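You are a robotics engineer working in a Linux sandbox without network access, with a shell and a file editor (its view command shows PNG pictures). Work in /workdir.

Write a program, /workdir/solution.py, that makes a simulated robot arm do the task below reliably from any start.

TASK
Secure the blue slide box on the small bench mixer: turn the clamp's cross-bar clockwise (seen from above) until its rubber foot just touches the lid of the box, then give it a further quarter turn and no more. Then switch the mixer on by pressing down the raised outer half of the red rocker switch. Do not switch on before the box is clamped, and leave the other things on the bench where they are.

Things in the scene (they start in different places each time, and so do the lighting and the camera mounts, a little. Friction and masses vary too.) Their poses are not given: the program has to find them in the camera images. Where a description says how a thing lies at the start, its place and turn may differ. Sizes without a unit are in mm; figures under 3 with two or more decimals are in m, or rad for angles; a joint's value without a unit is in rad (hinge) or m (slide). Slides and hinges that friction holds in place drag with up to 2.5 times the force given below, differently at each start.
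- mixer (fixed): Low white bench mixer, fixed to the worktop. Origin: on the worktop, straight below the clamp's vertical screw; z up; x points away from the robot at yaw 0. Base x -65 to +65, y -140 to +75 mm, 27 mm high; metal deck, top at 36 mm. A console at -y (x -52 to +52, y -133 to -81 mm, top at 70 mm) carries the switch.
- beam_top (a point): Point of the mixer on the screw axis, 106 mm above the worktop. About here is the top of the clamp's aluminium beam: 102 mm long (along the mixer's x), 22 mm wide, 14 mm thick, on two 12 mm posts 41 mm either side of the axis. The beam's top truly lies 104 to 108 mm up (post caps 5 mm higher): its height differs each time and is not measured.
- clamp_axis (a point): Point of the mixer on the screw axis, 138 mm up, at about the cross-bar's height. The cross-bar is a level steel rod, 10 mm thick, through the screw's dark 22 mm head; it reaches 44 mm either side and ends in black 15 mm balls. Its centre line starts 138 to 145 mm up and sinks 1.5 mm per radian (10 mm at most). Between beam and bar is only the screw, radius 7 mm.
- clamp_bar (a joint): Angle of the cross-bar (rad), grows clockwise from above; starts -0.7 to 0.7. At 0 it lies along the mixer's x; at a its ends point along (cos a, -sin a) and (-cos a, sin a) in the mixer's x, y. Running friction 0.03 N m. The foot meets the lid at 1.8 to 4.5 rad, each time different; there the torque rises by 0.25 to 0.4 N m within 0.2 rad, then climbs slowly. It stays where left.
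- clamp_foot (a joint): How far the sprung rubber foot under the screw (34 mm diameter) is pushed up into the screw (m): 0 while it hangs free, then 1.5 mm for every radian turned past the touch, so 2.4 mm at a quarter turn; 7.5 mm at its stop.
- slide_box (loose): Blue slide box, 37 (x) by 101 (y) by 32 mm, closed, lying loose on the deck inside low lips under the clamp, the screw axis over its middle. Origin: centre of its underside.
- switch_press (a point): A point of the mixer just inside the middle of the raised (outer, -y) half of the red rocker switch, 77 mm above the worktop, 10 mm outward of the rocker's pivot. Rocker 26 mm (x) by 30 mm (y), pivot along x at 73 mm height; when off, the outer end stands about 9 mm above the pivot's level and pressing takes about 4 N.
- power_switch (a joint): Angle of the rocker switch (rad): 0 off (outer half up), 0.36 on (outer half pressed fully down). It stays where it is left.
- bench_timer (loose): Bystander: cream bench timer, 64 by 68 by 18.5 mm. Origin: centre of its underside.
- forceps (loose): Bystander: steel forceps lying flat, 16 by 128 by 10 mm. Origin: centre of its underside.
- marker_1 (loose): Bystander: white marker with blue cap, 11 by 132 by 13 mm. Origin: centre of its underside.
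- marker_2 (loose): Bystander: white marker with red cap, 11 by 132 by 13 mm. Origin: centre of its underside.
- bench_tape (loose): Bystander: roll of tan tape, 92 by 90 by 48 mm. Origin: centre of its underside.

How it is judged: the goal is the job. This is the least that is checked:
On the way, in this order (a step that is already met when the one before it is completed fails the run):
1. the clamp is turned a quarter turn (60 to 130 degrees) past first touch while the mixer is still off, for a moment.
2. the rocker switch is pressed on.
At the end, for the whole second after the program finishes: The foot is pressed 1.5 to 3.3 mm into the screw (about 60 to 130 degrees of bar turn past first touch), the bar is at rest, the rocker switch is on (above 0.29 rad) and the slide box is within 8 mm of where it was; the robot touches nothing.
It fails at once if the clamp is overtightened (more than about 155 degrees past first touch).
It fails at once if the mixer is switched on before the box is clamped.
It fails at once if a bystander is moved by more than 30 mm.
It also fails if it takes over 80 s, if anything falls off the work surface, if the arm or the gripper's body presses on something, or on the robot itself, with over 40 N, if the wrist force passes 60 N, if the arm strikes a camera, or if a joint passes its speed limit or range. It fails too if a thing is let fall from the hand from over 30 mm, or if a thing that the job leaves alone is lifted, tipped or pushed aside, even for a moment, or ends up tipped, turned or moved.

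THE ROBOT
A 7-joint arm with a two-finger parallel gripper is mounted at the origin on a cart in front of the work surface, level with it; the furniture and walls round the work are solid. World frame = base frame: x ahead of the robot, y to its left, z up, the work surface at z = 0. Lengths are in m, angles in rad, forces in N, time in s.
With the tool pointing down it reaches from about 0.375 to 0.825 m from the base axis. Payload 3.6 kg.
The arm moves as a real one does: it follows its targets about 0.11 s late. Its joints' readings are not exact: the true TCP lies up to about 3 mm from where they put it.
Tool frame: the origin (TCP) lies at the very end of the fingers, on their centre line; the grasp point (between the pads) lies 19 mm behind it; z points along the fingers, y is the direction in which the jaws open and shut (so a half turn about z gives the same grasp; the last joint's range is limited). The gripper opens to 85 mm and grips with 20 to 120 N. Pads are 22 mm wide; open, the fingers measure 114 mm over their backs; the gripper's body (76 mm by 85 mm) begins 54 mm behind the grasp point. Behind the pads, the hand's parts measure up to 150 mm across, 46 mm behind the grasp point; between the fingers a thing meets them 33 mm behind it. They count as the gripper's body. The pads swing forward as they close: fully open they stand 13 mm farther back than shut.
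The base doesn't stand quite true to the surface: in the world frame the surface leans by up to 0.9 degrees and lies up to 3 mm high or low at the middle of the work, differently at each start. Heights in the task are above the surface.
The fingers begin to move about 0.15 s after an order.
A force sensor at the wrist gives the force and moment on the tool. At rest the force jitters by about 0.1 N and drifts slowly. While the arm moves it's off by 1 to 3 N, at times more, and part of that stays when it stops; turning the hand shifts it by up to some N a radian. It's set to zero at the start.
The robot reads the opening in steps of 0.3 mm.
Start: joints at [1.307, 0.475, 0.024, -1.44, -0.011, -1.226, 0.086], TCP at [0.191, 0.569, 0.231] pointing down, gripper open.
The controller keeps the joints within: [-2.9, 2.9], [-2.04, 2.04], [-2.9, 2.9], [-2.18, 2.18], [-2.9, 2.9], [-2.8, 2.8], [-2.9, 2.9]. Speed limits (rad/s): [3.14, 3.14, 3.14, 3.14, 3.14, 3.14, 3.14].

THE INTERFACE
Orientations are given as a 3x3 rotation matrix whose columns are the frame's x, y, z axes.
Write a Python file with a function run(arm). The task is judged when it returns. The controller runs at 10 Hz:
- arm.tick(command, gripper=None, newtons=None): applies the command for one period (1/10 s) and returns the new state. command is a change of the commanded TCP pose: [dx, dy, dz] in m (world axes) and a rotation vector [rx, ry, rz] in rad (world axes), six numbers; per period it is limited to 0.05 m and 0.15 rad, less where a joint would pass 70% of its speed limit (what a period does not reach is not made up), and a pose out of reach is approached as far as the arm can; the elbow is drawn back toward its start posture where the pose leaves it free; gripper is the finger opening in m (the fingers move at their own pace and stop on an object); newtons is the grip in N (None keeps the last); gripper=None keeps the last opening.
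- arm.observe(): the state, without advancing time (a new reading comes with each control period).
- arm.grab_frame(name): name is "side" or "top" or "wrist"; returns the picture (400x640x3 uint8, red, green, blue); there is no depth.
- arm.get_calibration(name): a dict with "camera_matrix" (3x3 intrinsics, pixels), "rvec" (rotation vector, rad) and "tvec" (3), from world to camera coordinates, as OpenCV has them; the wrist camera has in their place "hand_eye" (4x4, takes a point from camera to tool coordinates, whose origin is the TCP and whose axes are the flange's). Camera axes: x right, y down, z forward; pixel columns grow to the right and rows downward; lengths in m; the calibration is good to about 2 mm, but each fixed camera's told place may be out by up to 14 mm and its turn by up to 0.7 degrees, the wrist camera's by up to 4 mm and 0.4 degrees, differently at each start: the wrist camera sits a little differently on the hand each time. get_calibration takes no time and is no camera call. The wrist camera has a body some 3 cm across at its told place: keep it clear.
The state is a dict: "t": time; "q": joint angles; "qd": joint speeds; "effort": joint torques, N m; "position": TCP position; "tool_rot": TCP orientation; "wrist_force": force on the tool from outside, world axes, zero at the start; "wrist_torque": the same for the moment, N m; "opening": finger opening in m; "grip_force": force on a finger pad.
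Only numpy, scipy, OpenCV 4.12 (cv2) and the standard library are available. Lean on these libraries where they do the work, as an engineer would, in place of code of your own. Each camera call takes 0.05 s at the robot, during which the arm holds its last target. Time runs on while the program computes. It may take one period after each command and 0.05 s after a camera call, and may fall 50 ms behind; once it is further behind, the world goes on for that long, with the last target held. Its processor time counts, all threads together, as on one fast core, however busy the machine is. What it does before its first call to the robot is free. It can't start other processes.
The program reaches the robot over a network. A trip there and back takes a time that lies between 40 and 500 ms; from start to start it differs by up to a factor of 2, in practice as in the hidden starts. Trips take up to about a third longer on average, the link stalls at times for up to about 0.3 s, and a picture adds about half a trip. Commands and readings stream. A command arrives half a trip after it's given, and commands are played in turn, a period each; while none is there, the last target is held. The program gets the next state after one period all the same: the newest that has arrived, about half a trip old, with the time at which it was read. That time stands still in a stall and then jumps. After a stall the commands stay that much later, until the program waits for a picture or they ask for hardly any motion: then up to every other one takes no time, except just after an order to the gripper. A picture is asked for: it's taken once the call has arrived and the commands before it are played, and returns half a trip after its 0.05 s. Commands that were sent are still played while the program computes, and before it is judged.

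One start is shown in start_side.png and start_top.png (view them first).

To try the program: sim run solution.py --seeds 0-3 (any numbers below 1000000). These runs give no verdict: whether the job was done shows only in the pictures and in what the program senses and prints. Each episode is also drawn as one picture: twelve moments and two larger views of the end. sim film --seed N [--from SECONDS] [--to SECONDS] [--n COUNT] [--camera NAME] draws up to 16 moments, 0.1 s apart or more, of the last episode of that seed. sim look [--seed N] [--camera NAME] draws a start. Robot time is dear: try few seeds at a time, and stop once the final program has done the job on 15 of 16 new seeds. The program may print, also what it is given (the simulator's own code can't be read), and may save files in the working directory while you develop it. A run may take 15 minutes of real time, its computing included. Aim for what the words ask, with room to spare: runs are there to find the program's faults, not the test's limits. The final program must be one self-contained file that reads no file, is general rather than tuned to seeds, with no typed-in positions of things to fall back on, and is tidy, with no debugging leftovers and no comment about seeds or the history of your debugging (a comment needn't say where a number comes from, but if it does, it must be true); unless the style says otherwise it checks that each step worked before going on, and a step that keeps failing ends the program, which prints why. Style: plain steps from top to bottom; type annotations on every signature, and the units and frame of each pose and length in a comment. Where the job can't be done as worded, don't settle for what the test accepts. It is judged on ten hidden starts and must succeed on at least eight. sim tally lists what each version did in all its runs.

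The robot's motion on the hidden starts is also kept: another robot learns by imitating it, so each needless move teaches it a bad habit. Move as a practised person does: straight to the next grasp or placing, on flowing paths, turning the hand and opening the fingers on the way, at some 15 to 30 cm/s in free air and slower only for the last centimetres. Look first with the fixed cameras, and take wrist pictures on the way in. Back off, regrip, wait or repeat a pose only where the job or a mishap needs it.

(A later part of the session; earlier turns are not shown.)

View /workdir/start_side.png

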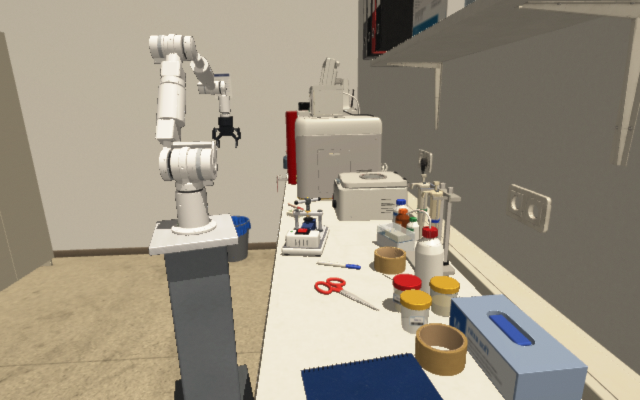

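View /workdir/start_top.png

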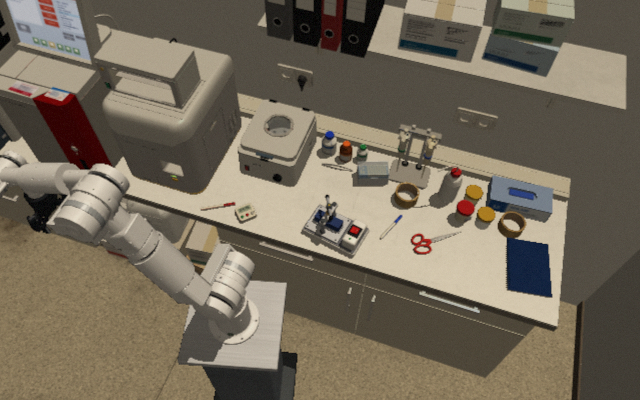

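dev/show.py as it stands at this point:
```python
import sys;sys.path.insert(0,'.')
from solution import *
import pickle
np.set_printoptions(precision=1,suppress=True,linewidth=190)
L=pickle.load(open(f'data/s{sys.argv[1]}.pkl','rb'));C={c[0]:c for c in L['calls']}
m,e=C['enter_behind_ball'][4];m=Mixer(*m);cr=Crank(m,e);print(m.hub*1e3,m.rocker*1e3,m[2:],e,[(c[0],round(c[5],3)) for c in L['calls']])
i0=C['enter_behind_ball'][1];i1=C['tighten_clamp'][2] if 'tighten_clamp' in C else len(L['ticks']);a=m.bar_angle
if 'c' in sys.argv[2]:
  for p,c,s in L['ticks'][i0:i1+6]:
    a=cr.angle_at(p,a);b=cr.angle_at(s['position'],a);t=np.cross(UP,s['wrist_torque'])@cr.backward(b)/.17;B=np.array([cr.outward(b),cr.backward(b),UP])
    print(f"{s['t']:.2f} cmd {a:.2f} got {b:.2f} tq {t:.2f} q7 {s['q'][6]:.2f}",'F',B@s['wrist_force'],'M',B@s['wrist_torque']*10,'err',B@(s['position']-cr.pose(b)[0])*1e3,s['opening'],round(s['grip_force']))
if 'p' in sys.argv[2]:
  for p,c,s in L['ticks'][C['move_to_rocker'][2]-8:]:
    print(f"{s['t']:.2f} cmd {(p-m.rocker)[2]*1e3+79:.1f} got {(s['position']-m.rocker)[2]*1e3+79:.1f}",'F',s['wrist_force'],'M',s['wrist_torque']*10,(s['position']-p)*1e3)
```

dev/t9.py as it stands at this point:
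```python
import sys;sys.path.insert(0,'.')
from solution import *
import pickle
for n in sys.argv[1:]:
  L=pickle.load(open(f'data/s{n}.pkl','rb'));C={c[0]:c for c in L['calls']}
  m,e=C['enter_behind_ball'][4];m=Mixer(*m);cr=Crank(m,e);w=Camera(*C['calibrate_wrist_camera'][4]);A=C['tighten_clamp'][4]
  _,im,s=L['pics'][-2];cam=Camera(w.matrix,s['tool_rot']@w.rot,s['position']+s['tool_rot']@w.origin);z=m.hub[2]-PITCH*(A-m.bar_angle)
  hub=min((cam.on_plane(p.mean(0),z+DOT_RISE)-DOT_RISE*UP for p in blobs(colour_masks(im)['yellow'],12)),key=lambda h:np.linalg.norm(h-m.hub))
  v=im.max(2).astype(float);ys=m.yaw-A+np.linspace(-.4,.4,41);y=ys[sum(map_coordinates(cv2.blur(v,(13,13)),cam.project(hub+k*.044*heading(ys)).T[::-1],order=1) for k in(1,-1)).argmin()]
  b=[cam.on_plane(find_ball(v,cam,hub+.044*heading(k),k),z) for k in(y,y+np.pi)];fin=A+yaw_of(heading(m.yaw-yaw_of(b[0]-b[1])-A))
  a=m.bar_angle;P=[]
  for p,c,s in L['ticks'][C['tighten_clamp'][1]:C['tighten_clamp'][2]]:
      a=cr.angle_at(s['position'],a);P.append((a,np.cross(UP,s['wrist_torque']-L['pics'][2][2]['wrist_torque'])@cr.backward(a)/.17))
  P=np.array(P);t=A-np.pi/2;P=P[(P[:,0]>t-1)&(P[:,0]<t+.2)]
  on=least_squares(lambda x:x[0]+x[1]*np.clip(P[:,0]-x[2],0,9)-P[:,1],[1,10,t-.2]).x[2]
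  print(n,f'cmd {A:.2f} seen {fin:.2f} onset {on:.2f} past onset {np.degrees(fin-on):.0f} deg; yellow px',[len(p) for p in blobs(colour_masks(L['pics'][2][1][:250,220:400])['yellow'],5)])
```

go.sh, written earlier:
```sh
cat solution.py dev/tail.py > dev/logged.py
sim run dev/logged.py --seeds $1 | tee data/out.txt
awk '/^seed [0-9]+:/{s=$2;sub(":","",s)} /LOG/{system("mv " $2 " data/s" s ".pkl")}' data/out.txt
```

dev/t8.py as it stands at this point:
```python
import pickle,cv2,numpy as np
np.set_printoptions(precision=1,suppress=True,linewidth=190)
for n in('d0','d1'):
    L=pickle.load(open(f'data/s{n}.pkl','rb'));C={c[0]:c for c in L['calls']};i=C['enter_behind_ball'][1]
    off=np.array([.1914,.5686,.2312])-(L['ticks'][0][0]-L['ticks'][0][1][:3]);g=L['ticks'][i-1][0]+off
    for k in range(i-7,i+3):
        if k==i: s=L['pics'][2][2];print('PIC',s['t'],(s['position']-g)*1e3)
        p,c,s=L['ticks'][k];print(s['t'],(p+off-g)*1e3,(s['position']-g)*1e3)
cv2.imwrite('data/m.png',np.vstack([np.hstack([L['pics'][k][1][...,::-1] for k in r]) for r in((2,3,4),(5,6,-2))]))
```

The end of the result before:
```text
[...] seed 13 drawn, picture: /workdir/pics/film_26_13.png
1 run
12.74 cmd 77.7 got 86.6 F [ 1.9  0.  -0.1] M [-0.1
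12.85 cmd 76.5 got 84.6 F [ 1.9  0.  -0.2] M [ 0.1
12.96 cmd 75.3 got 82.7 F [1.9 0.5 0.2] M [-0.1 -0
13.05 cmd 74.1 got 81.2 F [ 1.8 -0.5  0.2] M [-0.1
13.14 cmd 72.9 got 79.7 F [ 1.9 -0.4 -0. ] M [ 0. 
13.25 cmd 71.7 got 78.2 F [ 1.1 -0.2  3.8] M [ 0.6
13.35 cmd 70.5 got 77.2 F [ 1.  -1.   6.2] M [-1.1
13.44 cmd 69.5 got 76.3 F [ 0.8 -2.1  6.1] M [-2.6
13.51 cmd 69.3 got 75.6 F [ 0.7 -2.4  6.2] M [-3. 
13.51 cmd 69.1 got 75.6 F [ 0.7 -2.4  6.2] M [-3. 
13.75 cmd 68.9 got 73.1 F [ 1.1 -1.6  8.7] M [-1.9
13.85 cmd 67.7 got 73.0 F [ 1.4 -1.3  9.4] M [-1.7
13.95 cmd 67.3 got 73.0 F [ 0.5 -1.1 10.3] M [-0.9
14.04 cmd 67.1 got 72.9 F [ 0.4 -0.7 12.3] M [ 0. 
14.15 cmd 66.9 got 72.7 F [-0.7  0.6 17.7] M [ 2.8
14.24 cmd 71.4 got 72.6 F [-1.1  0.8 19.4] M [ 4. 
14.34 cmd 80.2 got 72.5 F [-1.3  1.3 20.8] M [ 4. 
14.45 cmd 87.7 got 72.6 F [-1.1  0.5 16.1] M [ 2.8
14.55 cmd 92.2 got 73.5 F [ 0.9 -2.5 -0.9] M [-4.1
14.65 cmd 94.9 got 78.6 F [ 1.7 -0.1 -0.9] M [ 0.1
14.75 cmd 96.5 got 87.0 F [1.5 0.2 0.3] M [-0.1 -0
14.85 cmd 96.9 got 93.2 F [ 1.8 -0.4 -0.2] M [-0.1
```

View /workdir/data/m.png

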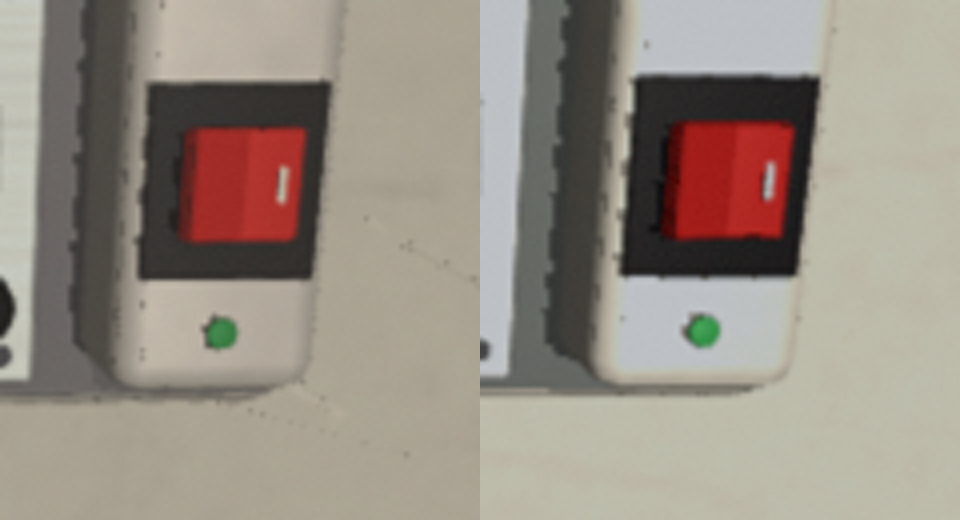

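```bash
cd /workdir; sed -i "s/('d0','d1')/('d13','11')/; /imwrite/d" dev/t8.py; python3 dev/t8.py; python3 dev/show.py d13 c | cut -c1-130 | sed -n '1p;12,60p' | awk 'NR%3==1'
```

```text
3.5333 [-9.7 19.9 -0.4] [-30.1  53.   -0.3]
3.625 [-5.5 11.2 -0.3] [-21.9  32.6   0.1]
3.725 [-2.9  6.  -0.1] [-14.8  18.3   0.3]
3.825 [-1.4  2.9 -0.1] [-9.6  9.1  0.6]
3.925 [-0.5  1.  -0. ] [-5.5  4.6  0.5]
4.0083 [0. 0. 0.] [-3.2  2.6  0.4]
4.1333 [0. 0. 0.] [-1.1  1.   0.2]
PIC 4.3417 [ 0.   0.3 -0.1]
4.45 [-2.   3.1 -2.6] [ 0.1  0.3 -0.1]
4.55 [-6.1  9.2 -7.7] [ 0.3  0.5 -0.2]
4.6417 [-12.2  18.4 -15.6] [-1.2  2.1 -3.9]
3.3667 [-2.2 17.5 -0.3] [-10.3  59.2   0.2]
3.475 [-1.2  9.7 -0.2] [-7.4 37.   0.6]
3.575 [-0.6  5.  -0.1] [-5.6 21.8  0.9]
3.675 [-0.3  2.2 -0. ] [-4.3 12.1  1.1]
3.7167 [-0.1  0.5 -0. ] [-3.6  9.6  1.1]
3.7167 [0. 0. 0.] [-3.6  9.6  1.1]
3.975 [0. 0. 0.] [-0.6  1.6  0.3]
PIC 4.2667 [ 0.4  0.1 -0.4]
4.3667 [ 1.9  2.5 -3.2] [ 0.5 -0.  -0.5]
4.45 [ 5.6  7.6 -9.7] [ 1.1  0.5 -0.7]
4.5667 [ 11.1  15.  -19.5] [ 4.3  3.5 -3.5]
[ 501.  -179.5  143.1] [ 484.  -282.3   79.7] (-0.16410611511830966, -0.5923845258530532) 0.0 [('locate_mixer', 0.031), ('calibrat
5.64 cmd -0.89 got -0.91 tq -0.17 q7 -2.63 F [-0.1 -0.1 -0.7] M [-0.3 -0.1 -0. ] err [5.2 2.2 6.6] 0.0 0
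5.95 cmd -0.67 got -0.72 tq -0.15 q7 -2.63 F [ 0.  -0.9  0.8] M [-0.3 -0.   0. ] err [-2.5 -1.1 -0.1] 0.0 0
6.25 cmd -0.28 got -0.50 tq 0.49 q7 -2.62 F [-0.4 -0.4  0.2] M [ 0.8  1.9 -0.2] err [ 0.6  0.5 -0.1] 0.0 0
6.55 cmd 0.17 got -0.10 tq 0.74 q7 -2.62 F [ 0.4  0.  -0.3] M [ 1.3  2.5 -0.2] err [ 0.4  0.4 -0. ] 0.0 1
6.78 cmd 0.62 got 0.24 tq 0.66 q7 -2.62 F [ 0.8  0.4 -0.1] M [ 1.1  1.6 -0.1] err [-0.   0.1  0.1] 0.0 0
7.15 cmd 1.07 got 0.57 tq 0.53 q7 -2.62 F [0.3 0.8 0.1] M [ 0.9  0.4 -0.1] err [0.4 0.2 0.2] -0.0 0
7.45 cmd 1.50 got 0.95 tq 0.78 q7 -2.38 F [0.5 0.5 1.1] M [ 1.3  0.6 -0. ] err [-0.2 -0.1  0.1] -0.0 0
7.75 cmd 1.91 got 1.30 tq 0.77 q7 -2.06 F [0.3 1.5 0.7] M [ 1.3 -0.3  0. ] err [2.7 1.2 1.8] -0.0 0
8.05 cmd 2.31 got 1.70 tq 0.76 q7 -1.72 F [0.7 1.5 2.1] M [ 1.3 -0.3  0.1] err [2.2 1.  0.7] -0.0 1
8.33 cmd 2.69 got 2.08 tq 0.84 q7 -1.38 F [-1.3  0.3 -0.1] M [1.4 0.4 0.2] err [ 2.2  1.  -1.4] -0.0 0
8.65 cmd 3.06 got 2.48 tq 0.86 q7 -0.99 F [-2.1  1.   1.2] M [ 1.5  0.7 -0.1] err [ 2.2  1.  -1.3] -0.0 0
8.96 cmd 3.43 got 2.91 tq 0.88 q7 -0.59 F [ 2.2  0.4 -1.9] M [ 1.5 -0.8 -0.2] err [ 1.3  0.6 -0.9] -0.0 0
9.25 cmd 3.80 got 3.29 tq 0.93 q7 -0.20 F [-0.1 -0.3 -0.5] M [ 1.6 -1.8 -0.1] err [-1.2 -0.5  1.3] -0.0 0
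9.55 cmd 4.17 got 3.69 tq 2.20 q7 0.21 F [-2.1  1.4  1.5] M [ 3.7  1.2 -0.6] err [-1.3 -0.6  0.4] -0.0 1
9.86 cmd 4.55 got 4.08 tq 4.69 q7 0.63 F [3.3 3.8 7.7] M [ 8.  -7.3  0.1] err [-1.4 -0.6  0.2] -0.0 3
10.14 cmd 4.93 got 4.54 tq 4.65 q7 1.01 F [-0.6  2.1  5. ] M [ 7.9 -0.7 -0.3] err [-1.7 -0.8  0.1] -0.0 3
```

```bash
cd /workdir; sim run solution.py --seeds 200-215 | tee data/final.txt | grep -v -e printed -e drawn | sed 's/peaks (.*limit)//'; python3 -c "
import cv2,numpy as np,re
F=re.findall(r'picture: (\S+)',open('data/final.txt').read())
T=[]
for f in F:
    a=cv2.imread(f)[675:];T.append(np.hstack([a[130:370,170:410],cv2.resize(a[120:340,820:1120],(327,240))]))
cv2.imwrite('data/m.png',np.vstack([np.hstack(T[i:i+4]) for i in range(0,len(T)-3,4)]));print(len(F))"
```

View /workdir/data/m.png

```text
seed 200: ran (14.75 s)
  : {'wrist_N': 14.63, 'joint_speed': 0.46}
    Clamped: touch felt at bar angle 3.45 rad, turned on to 4.92 rad.
    Switched on: the rocker gave its travel and met its stop.
seed 201: ran (14.66 s)
  : {'wrist_N': 18.12, 'joint_speed': 0.46}
    Clamped: touch felt at bar angle 2.62 rad, turned on to 4.09 rad.
    Switched on: the rocker gave its travel and met its stop.
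seed 202: ran (15.48 s)
  : {'wrist_N': 16.46, 'joint_speed': 0.46}
    Clamped: touch felt at bar angle 3.59 rad, turned on to 5.06 rad.
    Switched on: the rocker gave its travel and met its stop.
seed 203: ran (15.77 s)
  : {'wrist_N': 17.03, 'joint_speed': 0.49}
    Clamped: touch felt at bar angle 3.77 rad, turned on to 5.24 rad.
    Switched on: the rocker gave its travel and met its stop.
seed 204: ran (14.84 s)
  : {'wrist_N': 16.92, 'joint_speed': 0.46}
    Clamped: touch felt at bar angle 2.33 rad, turned on to 3.80 rad.
    Switched on: the rocker gave its travel and met its stop.
seed 205: ran (14.68 s)
  : {'wrist_N': 17.21, 'joint_speed': 0.47}
    Clamped: touch felt at bar angle 3.36 rad, turned on to 4.83 rad.
    Switched on: the rocker gave its travel and met its stop.
seed 206: ran (15.51 s)
  : {'wrist_N': 20.1, 'joint_speed': 0.46}
    Clamped: touch felt at bar angle 4.28 rad, turned on to 5.75 rad.
    Switched on: the rocker gave its travel and met its stop.
seed 207: ran (15.38 s)
  : {'wrist_N': 20.11, 'joint_speed': 0.49}
    Clamped: touch felt at bar angle 4.21 rad, turned on to 5.68 rad.
    Switched on: the rocker gave its travel and met its stop.
seed 208: ran (16.02 s)
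  : {'wrist_N': 30.17, 'joint_speed': 0.47}
    Clamped: touch felt at bar angle 4.22 rad, turned on to 5.70 rad.
    Switched on: the rocker gave its travel and met its stop.
seed 209: ran (15.76 s)
  : {'wrist_N': 20.85, 'joint_speed': 0.48}
    Clamped: touch felt at bar angle 3.98 rad, turned on to 5.45 rad.
    Switched on: the rocker gave its travel and met its stop.
seed 210: ran (14.74 s)
  : {'wrist_N': 16.28, 'joint_speed': 0.47}
    Clamped: touch felt at bar angle 3.22 rad, turned on to 4.69 rad.
    Switched on: the rocker gave its travel and met its stop.
seed 211: ran (15.69 s)
  : {'wrist_N': 29.61, 'joint_speed': 0.46}
    Clamped: touch felt at bar angle 4.42 rad, turned on to 5.89 rad.
    Switched on: the rocker gave its travel and met its stop.
seed 212: ran (15.84 s, 0.05 s of it while the program computed)
  : {'wrist_N': 25.29, 'joint_speed': 0.48}
    Clamped: touch felt at bar angle 4.56 rad, turned on to 6.03 rad.
    Switched on: the rocker gave its travel and met its stop.
seed 213: ran (15.72 s)
  : {'wrist_N': 25.62, 'joint_speed': 0.5}
    Clamped: touch felt at bar angle 4.25 rad, turned on to 5.72 rad.
    Switched on: the rocker gave its travel and met its stop.
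seed 214: ran (16.28 s)
  : {'wrist_N': 25.38, 'joint_speed': 0.48}
    Clamped: touch felt at bar angle 4.57 rad, turned on to 6.04 rad.
    Switched on: the rocker gave its travel and met its stop.
seed 215: ran (15.02 s)
  : {'wrist_N': 17.97, 'joint_speed': 0.46}
    Clamped: touch felt at bar angle 3.36 rad, turned on to 4.83 rad.
    Switched on: the rocker gave its travel and met its stop.
16 run
16
```

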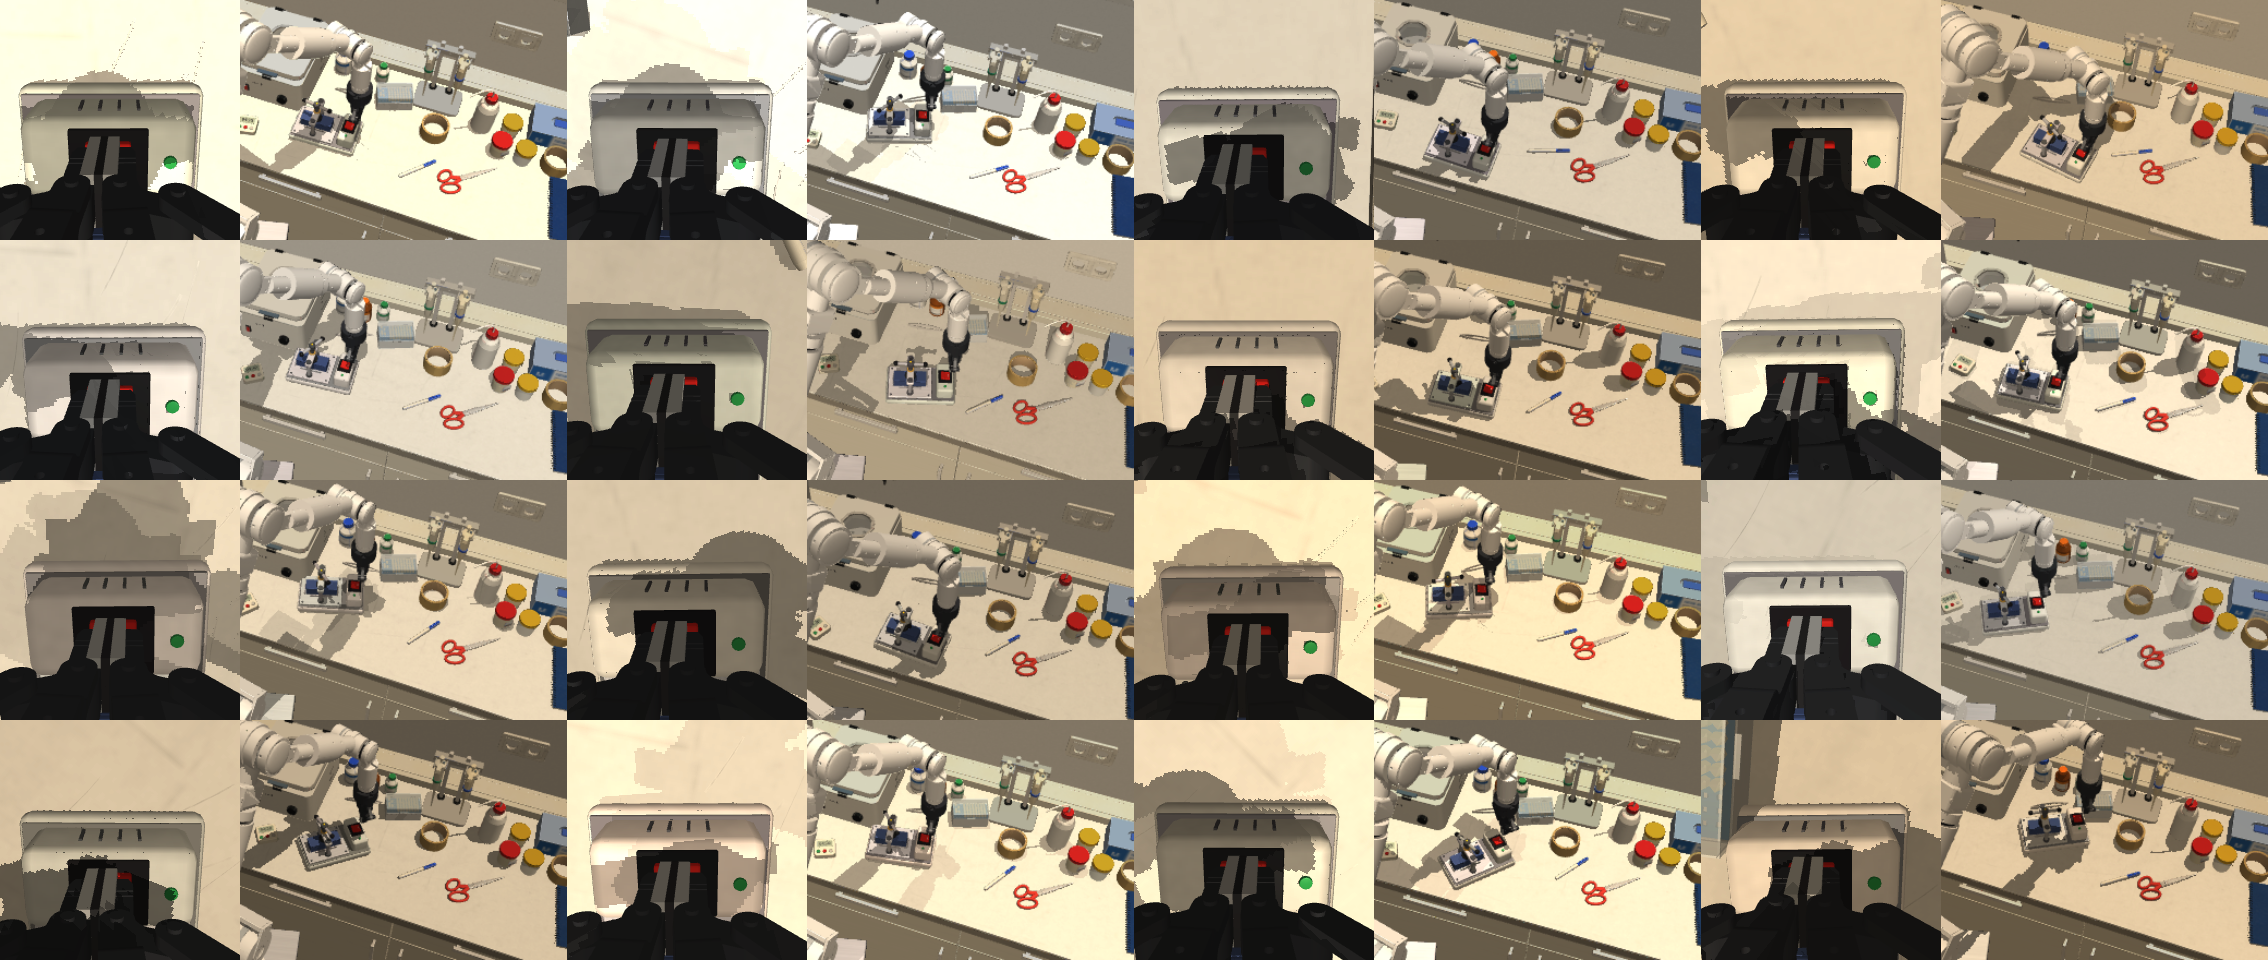

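```bash
cd /workdir; bash dev/go.sh 208 | grep -e peaks; bash dev/go.sh 211 | grep peaks; python3 dev/t9.py 208 211; python3 dev/sum.py 208 211; for s in 208 211; do python3 dev/show.py $s c | tail -17 | cut -c1-120; python3 dev/show.py $s p | tail -16| cut -c1-50; done
```

```text
  peaks (forces smoothed over 0.04 s; joint_speed as a share of its limit): {'wrist_N': 30.17, 'joint_speed': 0.47}
  peaks (forces smoothed over 0.04 s; joint_speed as a share of its limit): {'wrist_N': 29.61, 'joint_speed': 0.46}
208 cmd 5.70 seen 5.70 onset 3.99 past onset 98 deg; yellow px [76]
211 cmd 5.89 seen 5.85 onset 4.19 past onset 95 deg; yellow px [76]
208 pics 1 t1 0.13 a0 -0.64 dyaw -0.02 hub [ 506.9 -204.2  143.1] dbox [9.  7.5] off 104.2 turned 87 q7 -2.70 1.78 q4 -1.91 free 0.4 0.2
211 pics 1 t1 0.12 a0 0.03 dyaw -0.01 hub [ 453.1 -158.9  141. ] dbox [21.  10.8] off 104.6 turned 85 q7 -2.73 1.79 q4 -2.00 free 0.3 0.3
9.76 cmd 4.67 got 4.22 tq 2.68 q7 0.51 F [ 0.2  2.2 -2. ] M [ 4.6 -1.   0.2] err [-1.8 -0.8  1.7] -0.0 1
9.86 cmd 4.82 got 4.33 tq 4.18 q7 0.62 F [-0.3  3.5 -1. ] M [ 7.1 -0.8 -0.1] err [-1.3 -0.6  2.3] -0.0 1
9.95 cmd 4.96 got 4.45 tq 5.66 q7 0.73 F [ 0.8  5.7 -2.2] M [ 9.6 -4.4  0.5] err [-1.7 -0.8  2.4] -0.0 2
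10.06 cmd 5.10 got 4.61 tq 5.72 q7 0.86 F [ 1.9  5.8 -2. ] M [ 9.7 -4.3  0.3] err [-2.1 -1.   2.6] -0.0 2
10.16 cmd 5.24 got 4.77 tq 5.32 q7 0.98 F [-0.1  5.8  1.8] M [ 9.  -0.4  0.1] err [-2.3 -1.1  2.3] -0.0 2
10.26 cmd 5.38 got 4.92 tq 4.68 q7 1.10 F [-2.1  4.8  5.2] M [ 8.   2.2 -0. ] err [-2.5 -1.1  1.9] -0.0 3
10.35 cmd 5.52 got 5.06 tq 4.60 q7 1.21 F [-1.9  4.7  6.8] M [7.8 2.1 0. ] err [-2.5 -1.1  1.1] -0.0 3
10.45 cmd 5.63 got 5.20 tq 4.71 q7 1.33 F [-1.8  5.1  4.8] M [ 8.   2.9 -0.1] err [-2.5 -1.1  0.8] -0.0 3
10.53 cmd 5.72 got 5.32 tq 4.67 q7 1.43 F [-2.2  4.7  6. ] M [ 7.9  3.6 -0.1] err [-2.6 -1.2  0.8] -0.0 3
10.53 cmd 5.78 got 5.32 tq 4.67 q7 1.43 F [-2.2  4.7  6. ] M [ 7.9  3.6 -0.1] err [-2.6 -1.2  0.8] -0.0 3
10.75 cmd 5.80 got 5.54 tq 4.59 q7 1.62 F [-3.7  3.2  6.4] M [ 7.8  5.1 -0.3] err [-2.8 -1.3  0.8] -0.0 2
10.86 cmd 5.73 got 5.57 tq 5.00 q7 1.65 F [-3.4  4.5  5.5] M [ 8.5  4.8 -0.2] err [-2.7 -1.2  0.7] -0.0 3
10.96 cmd 5.67 got 5.61 tq 5.28 q7 1.70 F [-4.5  4.9  3.3] M [ 9.   6.9 -0.5] err [-2.7 -1.2  0.9] -0.0 3
11.05 cmd 5.65 got 5.64 tq 4.82 q7 1.73 F [-3.   4.4  1.6] M [ 8.2  3.8 -0.1] err [-2.9 -1.3  1.1] -0.0 2
11.07 cmd 5.53 got 5.65 tq 4.43 q7 1.73 F [-2.9  3.6  0.2] M [ 7.5  3.4 -0.4] err [-2.9 -1.3  1.2] -0.0 2
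11.07 cmd 5.41 got 5.65 tq 4.43 q7 1.73 F [-2.9  3.6  0.2] M [ 7.5  3.4 -0.4] err [-2.9 -1.3  1.2] -0.0 2
11.36 cmd 5.32 got 5.60 tq 0.15 q7 1.78 F [ 0.1 -0.4  0.1] M [ 0.2 -0.6  0.2] err [ 3.9  1.8 20.3] 0.0 0
12.96 cmd 75.6 got 82.7 F [-0.1  1.3  0.1] M [ 0.4
13.06 cmd 74.4 got 81.5 F [-0.4  0.9  0.2] M [ 0.2
13.16 cmd 73.2 got 80.3 F [-0.3  0.9  0.4] M [-0.1
13.26 cmd 72.0 got 79.3 F [0.3 1.4 3.4] M [ 0.4 -0
13.36 cmd 71.6 got 78.2 F [-0.2  0.6  3. ] M [-0.4
13.46 cmd 71.4 got 77.1 F [-0.4  0.6  3.6] M [-1. 
13.56 cmd 71.2 got 75.9 F [ 0.8 -0.   5. ] M [-1.8
13.66 cmd 71.0 got 75.3 F [ 0.1  1.  12.7] M [ 0.9
13.76 cmd 70.8 got 75.2 F [-0.   1.1 19.2] M [ 1.3
13.86 cmd 75.2 got 75.0 F [ 0.7  1.7 25.1] M [ 3. 
13.96 cmd 84.0 got 75.0 F [ 0.1  2.8 29.4] M [ 5.3
14.06 cmd 91.5 got 74.9 F [-0.3  3.1 29.7] M [ 5.6
14.14 cmd 96.0 got 75.2 F [-0.1  1.  16.9] M [ 0.6
14.26 cmd 98.7 got 76.8 F [-0.6  0.8 -0.7] M [ 0.2
14.36 cmd 100.3 got 84.2 F [-0.2  1.3 -0.2] M [-0.
14.46 cmd 100.8 got 92.4 F [-0.3  1.2  1. ] M [-0.
9.30 cmd 4.82 got 4.10 tq 0.92 q7 0.25 F [ 2.5  0.9 -0. ] M [ 1.6 -1.8 -0. ] err [-0.8 -0.4  0.8] -0.0 0
9.39 cmd 4.96 got 4.23 tq 1.38 q7 0.36 F [1.3 0.7 0.1] M [ 2.3 -2.8  0.2] err [-1.  -0.5  0.8] -0.0 1
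9.50 cmd 5.10 got 4.37 tq 2.13 q7 0.48 F [ 1.6  2.7 -2. ] M [ 3.6 -1.4  0.3] err [-0.9 -0.4  1.1] -0.0 1
9.60 cmd 5.24 got 4.47 tq 3.30 q7 0.59 F [-0.3  2.4 -1.9] M [5.6 0.4 0.2] err [-0.4 -0.2  1.7] -0.0 1
9.69 cmd 5.38 got 4.59 tq 5.16 q7 0.70 F [ 1.3  6.  -2.6] M [ 8.8 -2.8  0.3] err [-0.5 -0.2  1.8] -0.0 2
9.81 cmd 5.51 got 4.75 tq 5.81 q7 0.83 F [ 0.9  5.8 -3.6] M [ 9.9 -3.5  0.3] err [-0.8 -0.3  1.9] -0.0 2
9.90 cmd 5.65 got 4.90 tq 5.98 q7 0.94 F [ 2.1  5.1 -3. ] M [10.2 -2.9  0.3] err [-1.1 -0.5  2. ] -0.0 2
10.01 cmd 5.77 got 5.06 tq 6.06 q7 1.06 F [ 2.   4.5 -2.8] M [10.3 -2.4  0.5] err [-1.3 -0.6  2. ] -0.0 2
10.08 cmd 5.86 got 5.16 tq 5.88 q7 1.15 F [ 0.4  4.5 -2.7] M [10.  -1.8  0.1] err [-1.4 -0.6  1.9] -0.0 3
10.21 cmd 5.94 got 5.34 tq 5.73 q7 1.30 F [-0.7  4.1  2.1] M [ 9.7 -0.3  0.5] err [-1.5 -0.7  1.6] -0.0 3
10.30 cmd 5.98 got 5.47 tq 5.19 q7 1.41 F [0.6 4.1 5.2] M [ 8.8  0.9 -0.1] err [-1.5 -0.7  1.4] -0.0 3
10.40 cmd 5.92 got 5.59 tq 5.09 q7 1.52 F [0.2 4.  6.8] M [8.6 1.4 0.1] err [-1.5 -0.7  0.9] -0.0 3
10.50 cmd 5.86 got 5.69 tq 5.05 q7 1.62 F [-1.1  4.6  8. ] M [8.6 2.1 0. ] err [-1.5 -0.7  0.8] -0.0 3
10.60 cmd 5.84 got 5.77 tq 5.17 q7 1.69 F [-0.7  5.8  6.3] M [ 8.8  1.6 -0.1] err [-1.6 -0.7  0.9] -0.0 3
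10.70 cmd 5.69 got 5.81 tq 5.03 q7 1.74 F [-0.1  4.4 -1.4] M [8.5 1.3 0.1] err [-1.6 -0.7  1.5] -0.0 2
10.81 cmd 5.54 got 5.83 tq 1.16 q7 1.77 F [-0.6  0.5 -1.2] M [2.  0.6 0. ] err [-0.2 -0.1  4. ] -0.0 0
10.90 cmd 5.43 got 5.84 tq -0.04 q7 1.79 F [ 0.7 -0.8 -1.1] M [-0.1 -0.1 -0.1] err [ 1.7  0.8 11.9] 0.0 0
12.61 cmd 76.7 got 83.2 F [-0.3  0.6  0. ] M [ 0.6
12.70 cmd 75.5 got 82.0 F [-0.7 -0.5  0.3] M [-0.1
12.80 cmd 74.4 got 80.7 F [-0.9 -0.2  0.4] M [-0. 
12.90 cmd 73.2 got 79.7 F [-0.2  0.6  3.7] M [ 1.4
13.01 cmd 73.0 got 78.6 F [-0.5  0.2  3.5] M [ 0.6
13.09 cmd 72.8 got 77.6 F [-0.7 -0.4  3.4] M [-0.4
13.20 cmd 72.6 got 76.4 F [ 1.1 -2.   4.7] M [-3.1
13.30 cmd 72.4 got 75.6 F [ 2.  -1.9  6.1] M [-2.9
13.40 cmd 72.2 got 75.3 F [ 0.2 -0.6 15.2] M [-0.2
13.50 cmd 76.6 got 75.1 F [ 0.1  0.3 22.8] M [ 2.6
13.60 cmd 85.4 got 75.0 F [ 0.7  1.  28.9] M [ 4.2
13.69 cmd 92.9 got 75.0 F [ 0.7  1.4 29.8] M [ 4.5
13.78 cmd 97.4 got 75.1 F [ 0.2  0.4 21.9] M [ 2.4
13.91 cmd 100.1 got 76.5 F [ 0.2  0.8 -0.4] M [ 0.
13.99 cmd 101.7 got 81.7 F [-0.9  0.3 -0.1] M [ 0.
14.10 cmd 102.2 got 91.0 F [0.4 0.7 0.6] M [ 0.1
```

```bash
cd /workdir; sed -n '280,400p' solution.py; grep -n -i -e seed -e debug -e 'open(' solution.py; sim tally
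```

```text
    _, hub, bar_yaw = min(bars, key=lambda bar: bar[0])
    pixels = np.array([find_ball(value, camera, hub + BAR_REACH * heading(end), end)
                       for end in (bar_yaw, bar_yaw + np.pi)])
    if pixels[:, 1].min() < 10:  # a ball is cut by the picture's top edge
        return None

    # The balls' known spacing gives their distance from the camera.
    balls = camera.on_plane(pixels, BAR_HEIGHT)
    balls = camera.origin + (balls - camera.origin) * 2 * BAR_REACH / np.linalg.norm(balls[0] - balls[1])
    if np.any(abs(balls.mean(axis=0) - hub) > (0.005, 0.005, 0.014)):
        return None
    hub, bar_yaw = balls.mean(axis=0), yaw_of(balls[0] - balls[1])
    worktop = hub[2] - BAR_HEIGHT + PITCH * (yaw - bar_yaw)  # m, world z

    # The rocker: a whole red rectangle at the right distance from the screw.
    for patch in blobs(masks["red"], 200):
        rocker, misfit = fit_rectangle(camera.on_plane(patch, worktop + ROCKER_HEIGHT), ROCKER_SIZE)
        if misfit < 0.006 and abs(np.linalg.norm((hub - rocker)[:2]) - ROCKER_OFFSET) < 0.008:
            yaw = yaw_of(np.cross(hub - rocker, UP))
            return Mixer(hub, rocker, yaw, yaw - bar_yaw)
    return None


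# ---------------------------------------------------------------- acting

def approach_and_measure(hand: Hand, wrist: Camera, box: np.ndarray, yaw: float) -> Mixer:
    """Bring the wrist camera over the box (m, world) of a mixer at yaw (rad), and measure it."""
    # The wrist winds up anticlockwise on the way, ready to turn with the bar.
    tool_yaw = within_wrist_range(yaw + np.pi, box)
    # The camera stands a little ahead of the screw, unless the fingers would then hide the rocker.
    ahead = np.interp(np.sin(tool_yaw - yaw), (0.6, 1.0), (0.020, -0.008))  # m, along tool x
    look = box + (ahead - wrist.origin[0]) * heading(tool_yaw)              # m, world
    look[2] = LOOK_HEIGHT
    tool_yaw = within_wrist_range(tool_yaw, look)
    # The way in is straight, but for a bow that keeps it within the arm's reach.
    middle = (hand.position + look) / 2
    bow = 2 * max(0.0, INNER_REACH - np.linalg.norm(middle[:2])) * heading(yaw_of(middle))
    way = [(middle + bow, (hand.yaw + tool_yaw) / 2), (look, tool_yaw)]
    for _ in range(3):
        hand.sweep(way, TRAVEL_SPEED)
        hand.step(hand.position, hand.yaw)  # the arm runs a period behind
        picture = hand.arm.grab_frame("wrist")
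        state = hand.arm.observe()
        hand.position = np.array(state["position"])  # the arm has settled on its target
        camera = Camera(wrist.matrix, state["tool_rot"] @ wrist.rot,
                        state["position"] + state["tool_rot"] @ wrist.origin)
        mixer = measure_mixer(picture, camera, box, yaw)
        if mixer is not None:
            return mixer
        way = [(hand.position + 0.045 * UP, tool_yaw)]  # for a wider view
    raise StepFailed("the wrist camera does not show the cross-bar and the rocker clearly")


class Crank(NamedTuple):
    """The circle on which the shut fingertips push one ball of the cross-bar."""

    mixer: Mixer
    end: float  # rad: 0 for the ball that lies along mixer +x at bar angle 0, pi for the other

    def outward(self, angle: float) -> np.ndarray:
        """Unit vector (world) from the screw to the ball at a bar angle (rad)."""
        return heading(self.mixer.yaw + self.end - angle)

    def backward(self, angle: float) -> np.ndarray:
        """Unit vector (world) against the ball's travel at a bar angle (rad)."""
        return np.cross(UP, self.outward(angle))

    def pose(self, angle: float) -> tuple[np.ndarray, float]:
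        """TCP position (m, world) and tool yaw (rad) that push the bar to a bar angle (rad)."""
        position = self.mixer.hub + CRANK_RADIUS * self.outward(angle)
        position[2] -= CRANK_DEPTH + PITCH * (angle - self.mixer.bar_angle)
        # The hand turns with the bar wherever the wrist can, so that the fingers do not rub.
        square = self.mixer.yaw + np.pi - angle
        yaw = within_wrist_range(square, position)
        finger = np.hypot(PAD_HALF_WIDTH * np.sin(yaw - square), SHUT_HALF_THICKNESS * np.cos(yaw - square))
        return position + (BALL_RADIUS + finger) * self.backward(angle), yaw

    def angle_at(self, position: np.ndarray, near: float) -> float:
        """The bar angle (rad), within half a turn of near (rad), that a TCP position (m, world) gives."""
        lag = yaw_of(position - self.mixer.hub) - yaw_of(self.pose(near)[0] - self.mixer.hub)
        return near - yaw_of(heading(lag))


def enter_behind_ball(hand: Hand, mixer: Mixer) -> Crank:
    """Swoop down behind the nearer ball, arriving along its circle."""
    angle = mixer.bar_angle - RUN_UP
    crank = min((Crank(mixer, end) for end in (0.0, np.pi)),
                key=lambda option: np.linalg.norm(option.pose(angle)[0] - hand.position))
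    entry, yaw = crank.pose(angle)
    behind = entry + 0.012 * crank.backward(angle)  # m, world
    hand.sweep([(behind + 0.05 * UP, yaw), (behind + 0.003 * UP, yaw), (entry, yaw)],
               NEAR_SPEED, RUN_UP_RATE * CRANK_RADIUS)
    return crank


def find_touch(angles: list[float], pushes: list[float]) -> tuple[float, float] | None:
    """The bar angle (rad) at which the push (N) rose past a level and stayed there, and that level (N)."""
    angle, push = np.array(angles), np.array(pushes)
    for i in np.flatnonzero(angle > TOUCH_RANGE[0] - 0.25):
        level = float(np.median(push[angle < angle[i] - 0.25][-6:])) + TOUCH_PUSH
        following = push[(angle >= angle[i]) & (angle < angle[i] + 0.6)]
        if push[i] > level and np.mean(following > level) > 0.7:
            return float(np.interp(level, [min(push[i - 1], level), push[i]], angle[i - 1:i + 1])), level
    return None


def tighten_clamp(hand: Hand, crank: Crank, unloaded: np.ndarray) -> float:
    """Crank to a quarter turn past the touch and return that bar angle (rad).

    unloaded is the wrist's moment (N m, world) with nothing touching the hand.
    """
    angle, rate = crank.mixer.bar_angle - RUN_UP, RUN_UP_RATE  # rad, rad/s: commanded
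    angles, pushes = [angle], [0.0]                            # rad, N: read while the bar advances
    for _ in range(250):
        angle += rate * PERIOD
        hand.step(*crank.pose(angle))
        reached = crank.angle_at(hand.state["position"], angle)
        if angles[-1] + 0.03 < reached < angle + 0.1:
            # The wrist's moment shows a sideways push on the fingertips far more cleanly than its force.
            force = np.cross(UP, hand.state["wrist_torque"] - unloaded) / SENSOR_LEVER  # N, world
            angles.append(reached)
version 1, dev/probe0.py: 1 runs, on seeds 0; peak wrist force 0 N, highest fall 0 mm, largest shift of a thing to be left alone 0 mm
version 2, dev/probe1.py: 1 runs, on seeds 0; peak wrist force 1 N, highest fall 0 mm, largest shift of a thing to be left alone 0 mm
version 3, dev/probe0.py: 7 runs, on seeds 1-7; peak wrist force 0 N, highest fall 0 mm, largest shift of a thing to be left alone 0 mm
version 4, dev/logged.py: 1 runs, on seeds 0; peak wrist force 10 N, highest fall 0 mm, largest shift of a thing to be left alone 0 mm
version 5, dev/diag.py: 2 runs, on seeds 0-1; peak wrist force 28 N, highest fall 0 mm, largest shift of a thing to be left alone 0 mm
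version 6, dev/logged.py: 6 runs, on seeds 2-7; peak wrist force 24 N, highest fall 0 mm, largest shift of a thing to be left alone 2 mm
version 7, dev/logged.py: 6 runs, on seeds 7-12; peak wrist force 24 N, highest fall 0 mm, largest shift of a thing to be left alone 4 mm
version 8, dev/diag.py: 1 runs, on seeds 13; peak wrist force 35 N, highest fall 0 mm, largest shift of a thing to be left alone 0 mm
version 9, dev/diag.py: 1 runs, on seeds 13; peak wrist force 21 N, highest fall 0 mm, largest shift of a thing to be left alone 0 mm
version 10, solution.py as it stands: 16 runs, on seeds 200-215; peak wrist force 30 N, highest fall 0 mm, largest shift of a thing to be left alone 2 mm
version 11, dev/logged.py: 2 runs, on seeds 208,211; peak wrist force 30 N, highest fall 0 mm, largest shift of a thing to be left alone 0 mm
```

```bash
cd /workdir; for s in 7 8 9 10 11 12; do f=$(sim film --seed $s --from 0 --to 15 --n 6 --camera top | grep -o '/workdir.*png'); cp $f data/f$s.png; done; python3 -c "
import cv2,numpy as np,pickle
print(cv2.imread('data/f7.png').shape)
T=[]
for s in range(7,13):
    L=pickle.load(open(f'data/s{s}.pkl','rb'));T.append(cv2.resize(L['pics'][-2][1][50:250,190:470,::-1],None,fx=2,fy=2))
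cv2.imwrite('data/m.png',np.vstack([np.hstack(T[:3]),np.hstack(T[3:])]))"
for s in 7 8 9 10 11 12; do f=$(sim look --seed $s --camera side | awk '{print $2}'); cp $f data/side$s.png; done; python3 -c "
import cv2,numpy as np,pickle
T=[]
for s in range(7,13):
    b=pickle.load(open(f'data/s{s}.pkl','rb'))['pics'][-1][1][...,::-1];a=cv2.imread(f'data/side{s}.png')
    T.append(cv2.resize(np.clip(cv2.absdiff(a,b.copy())*4.+a*.2,0,255).astype(np.uint8)[170:310,260:440],None,fx=3.5,fy=3.5))
cv2.imwrite('data/m2.png',np.vstack([np.hstack(T[:3]),np.hstack(T[3:])]))"
```

View /workdir/data/m.png

View /workdir/data/m2.png

```text
(600, 1200, 3)
```

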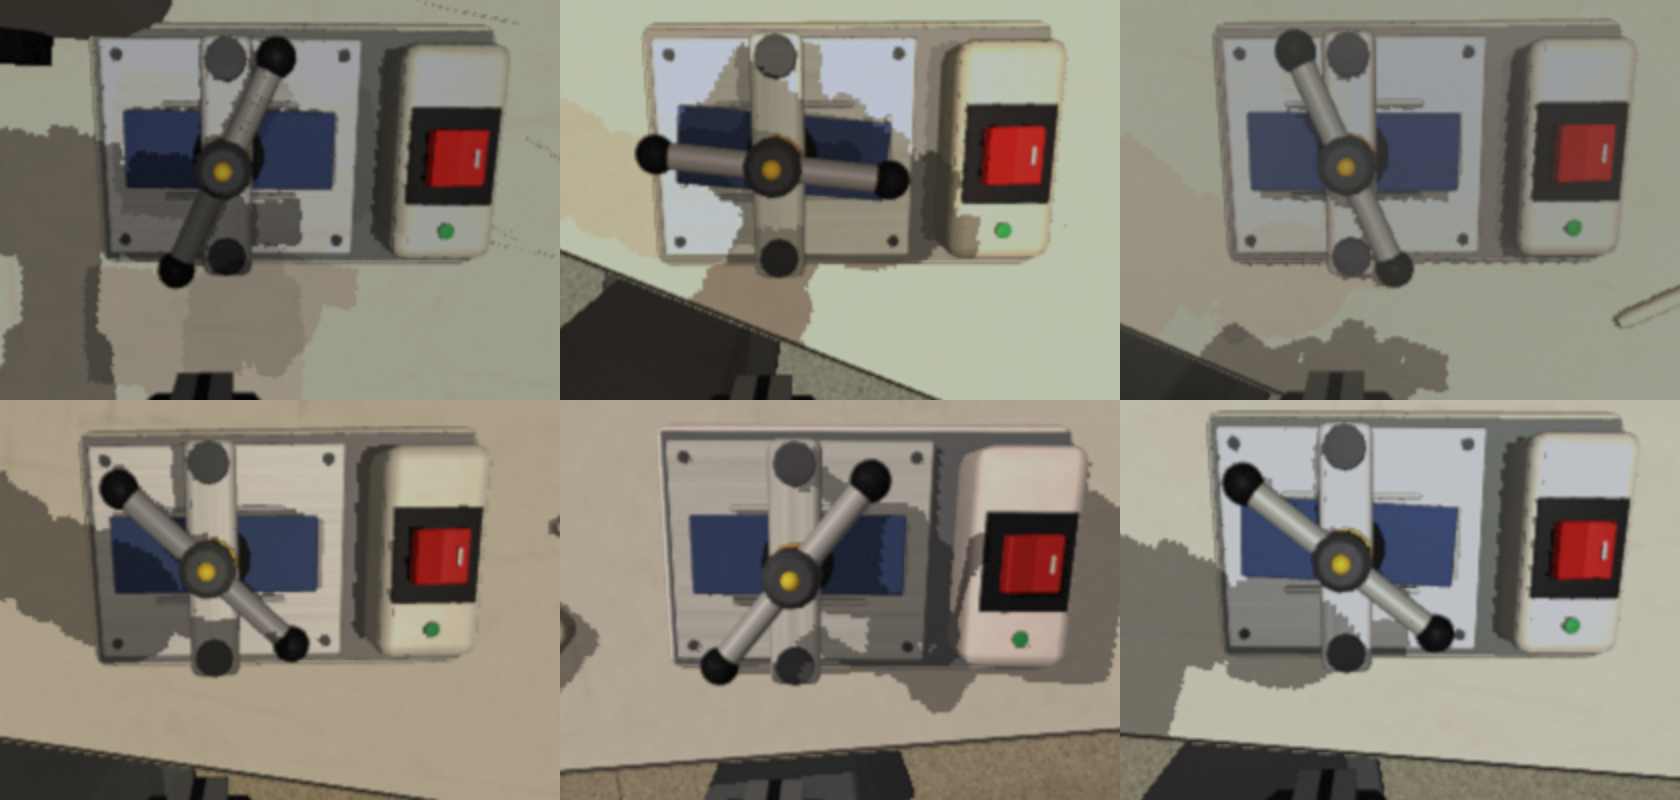

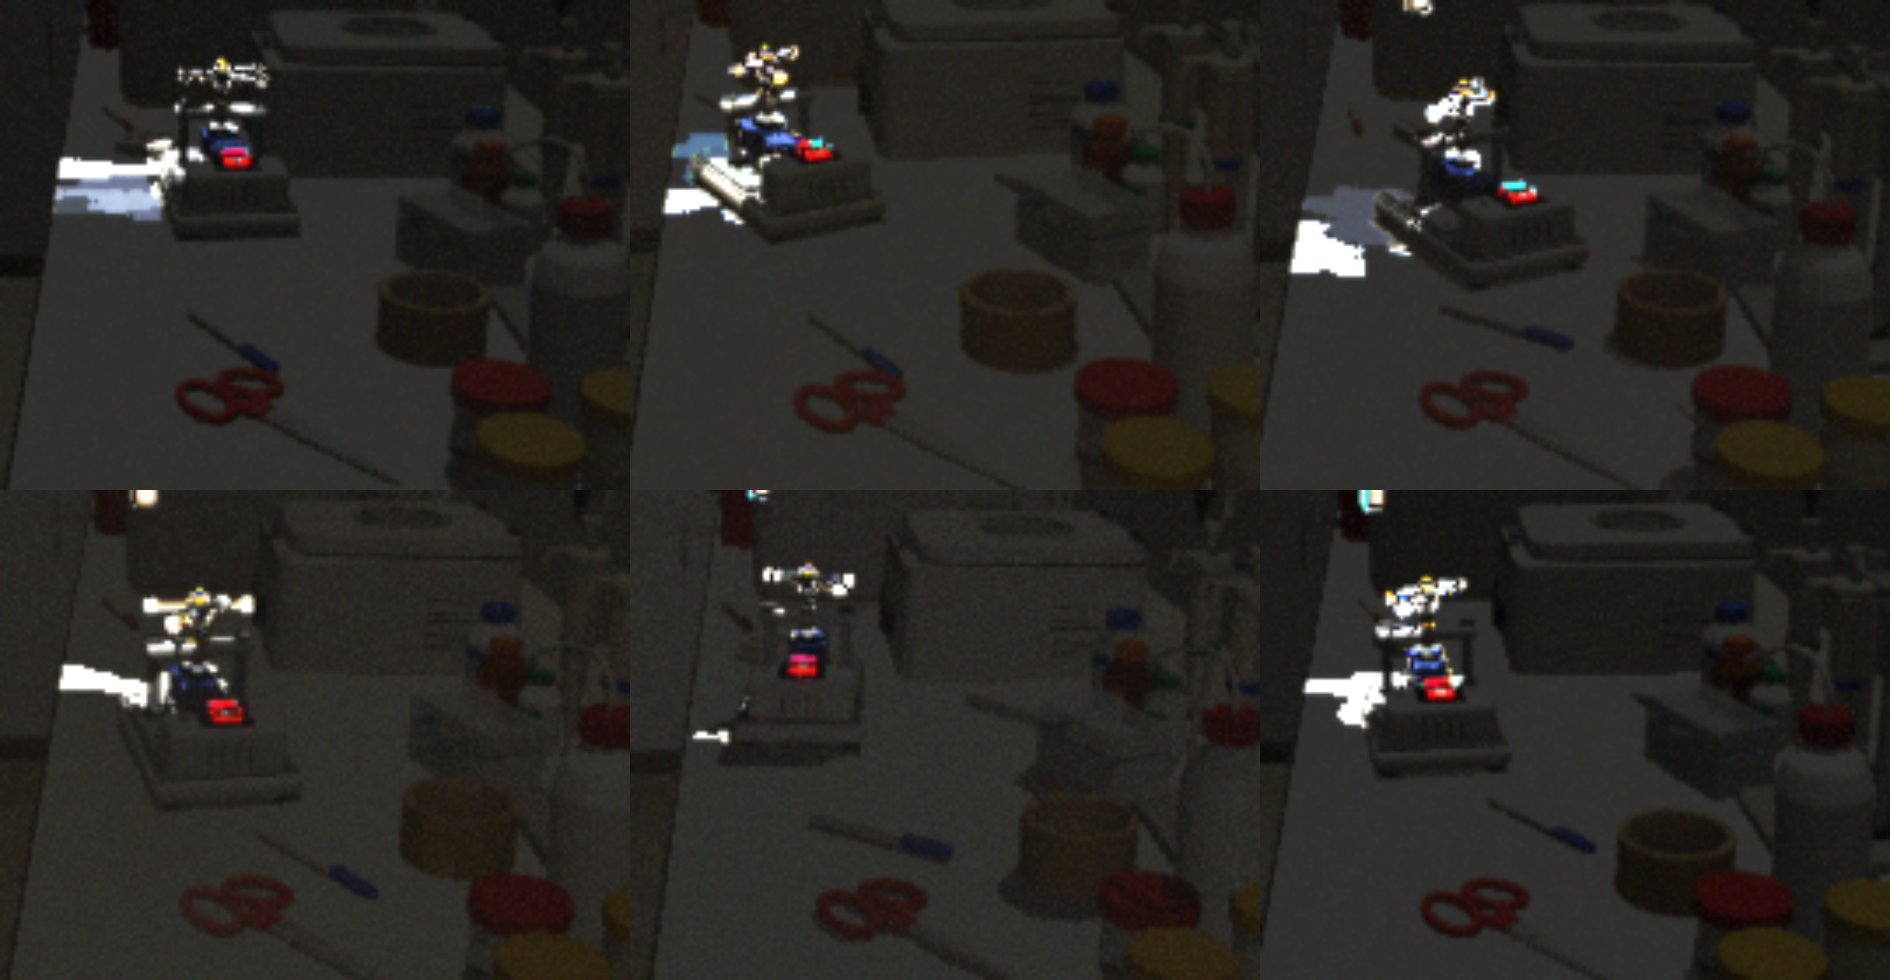

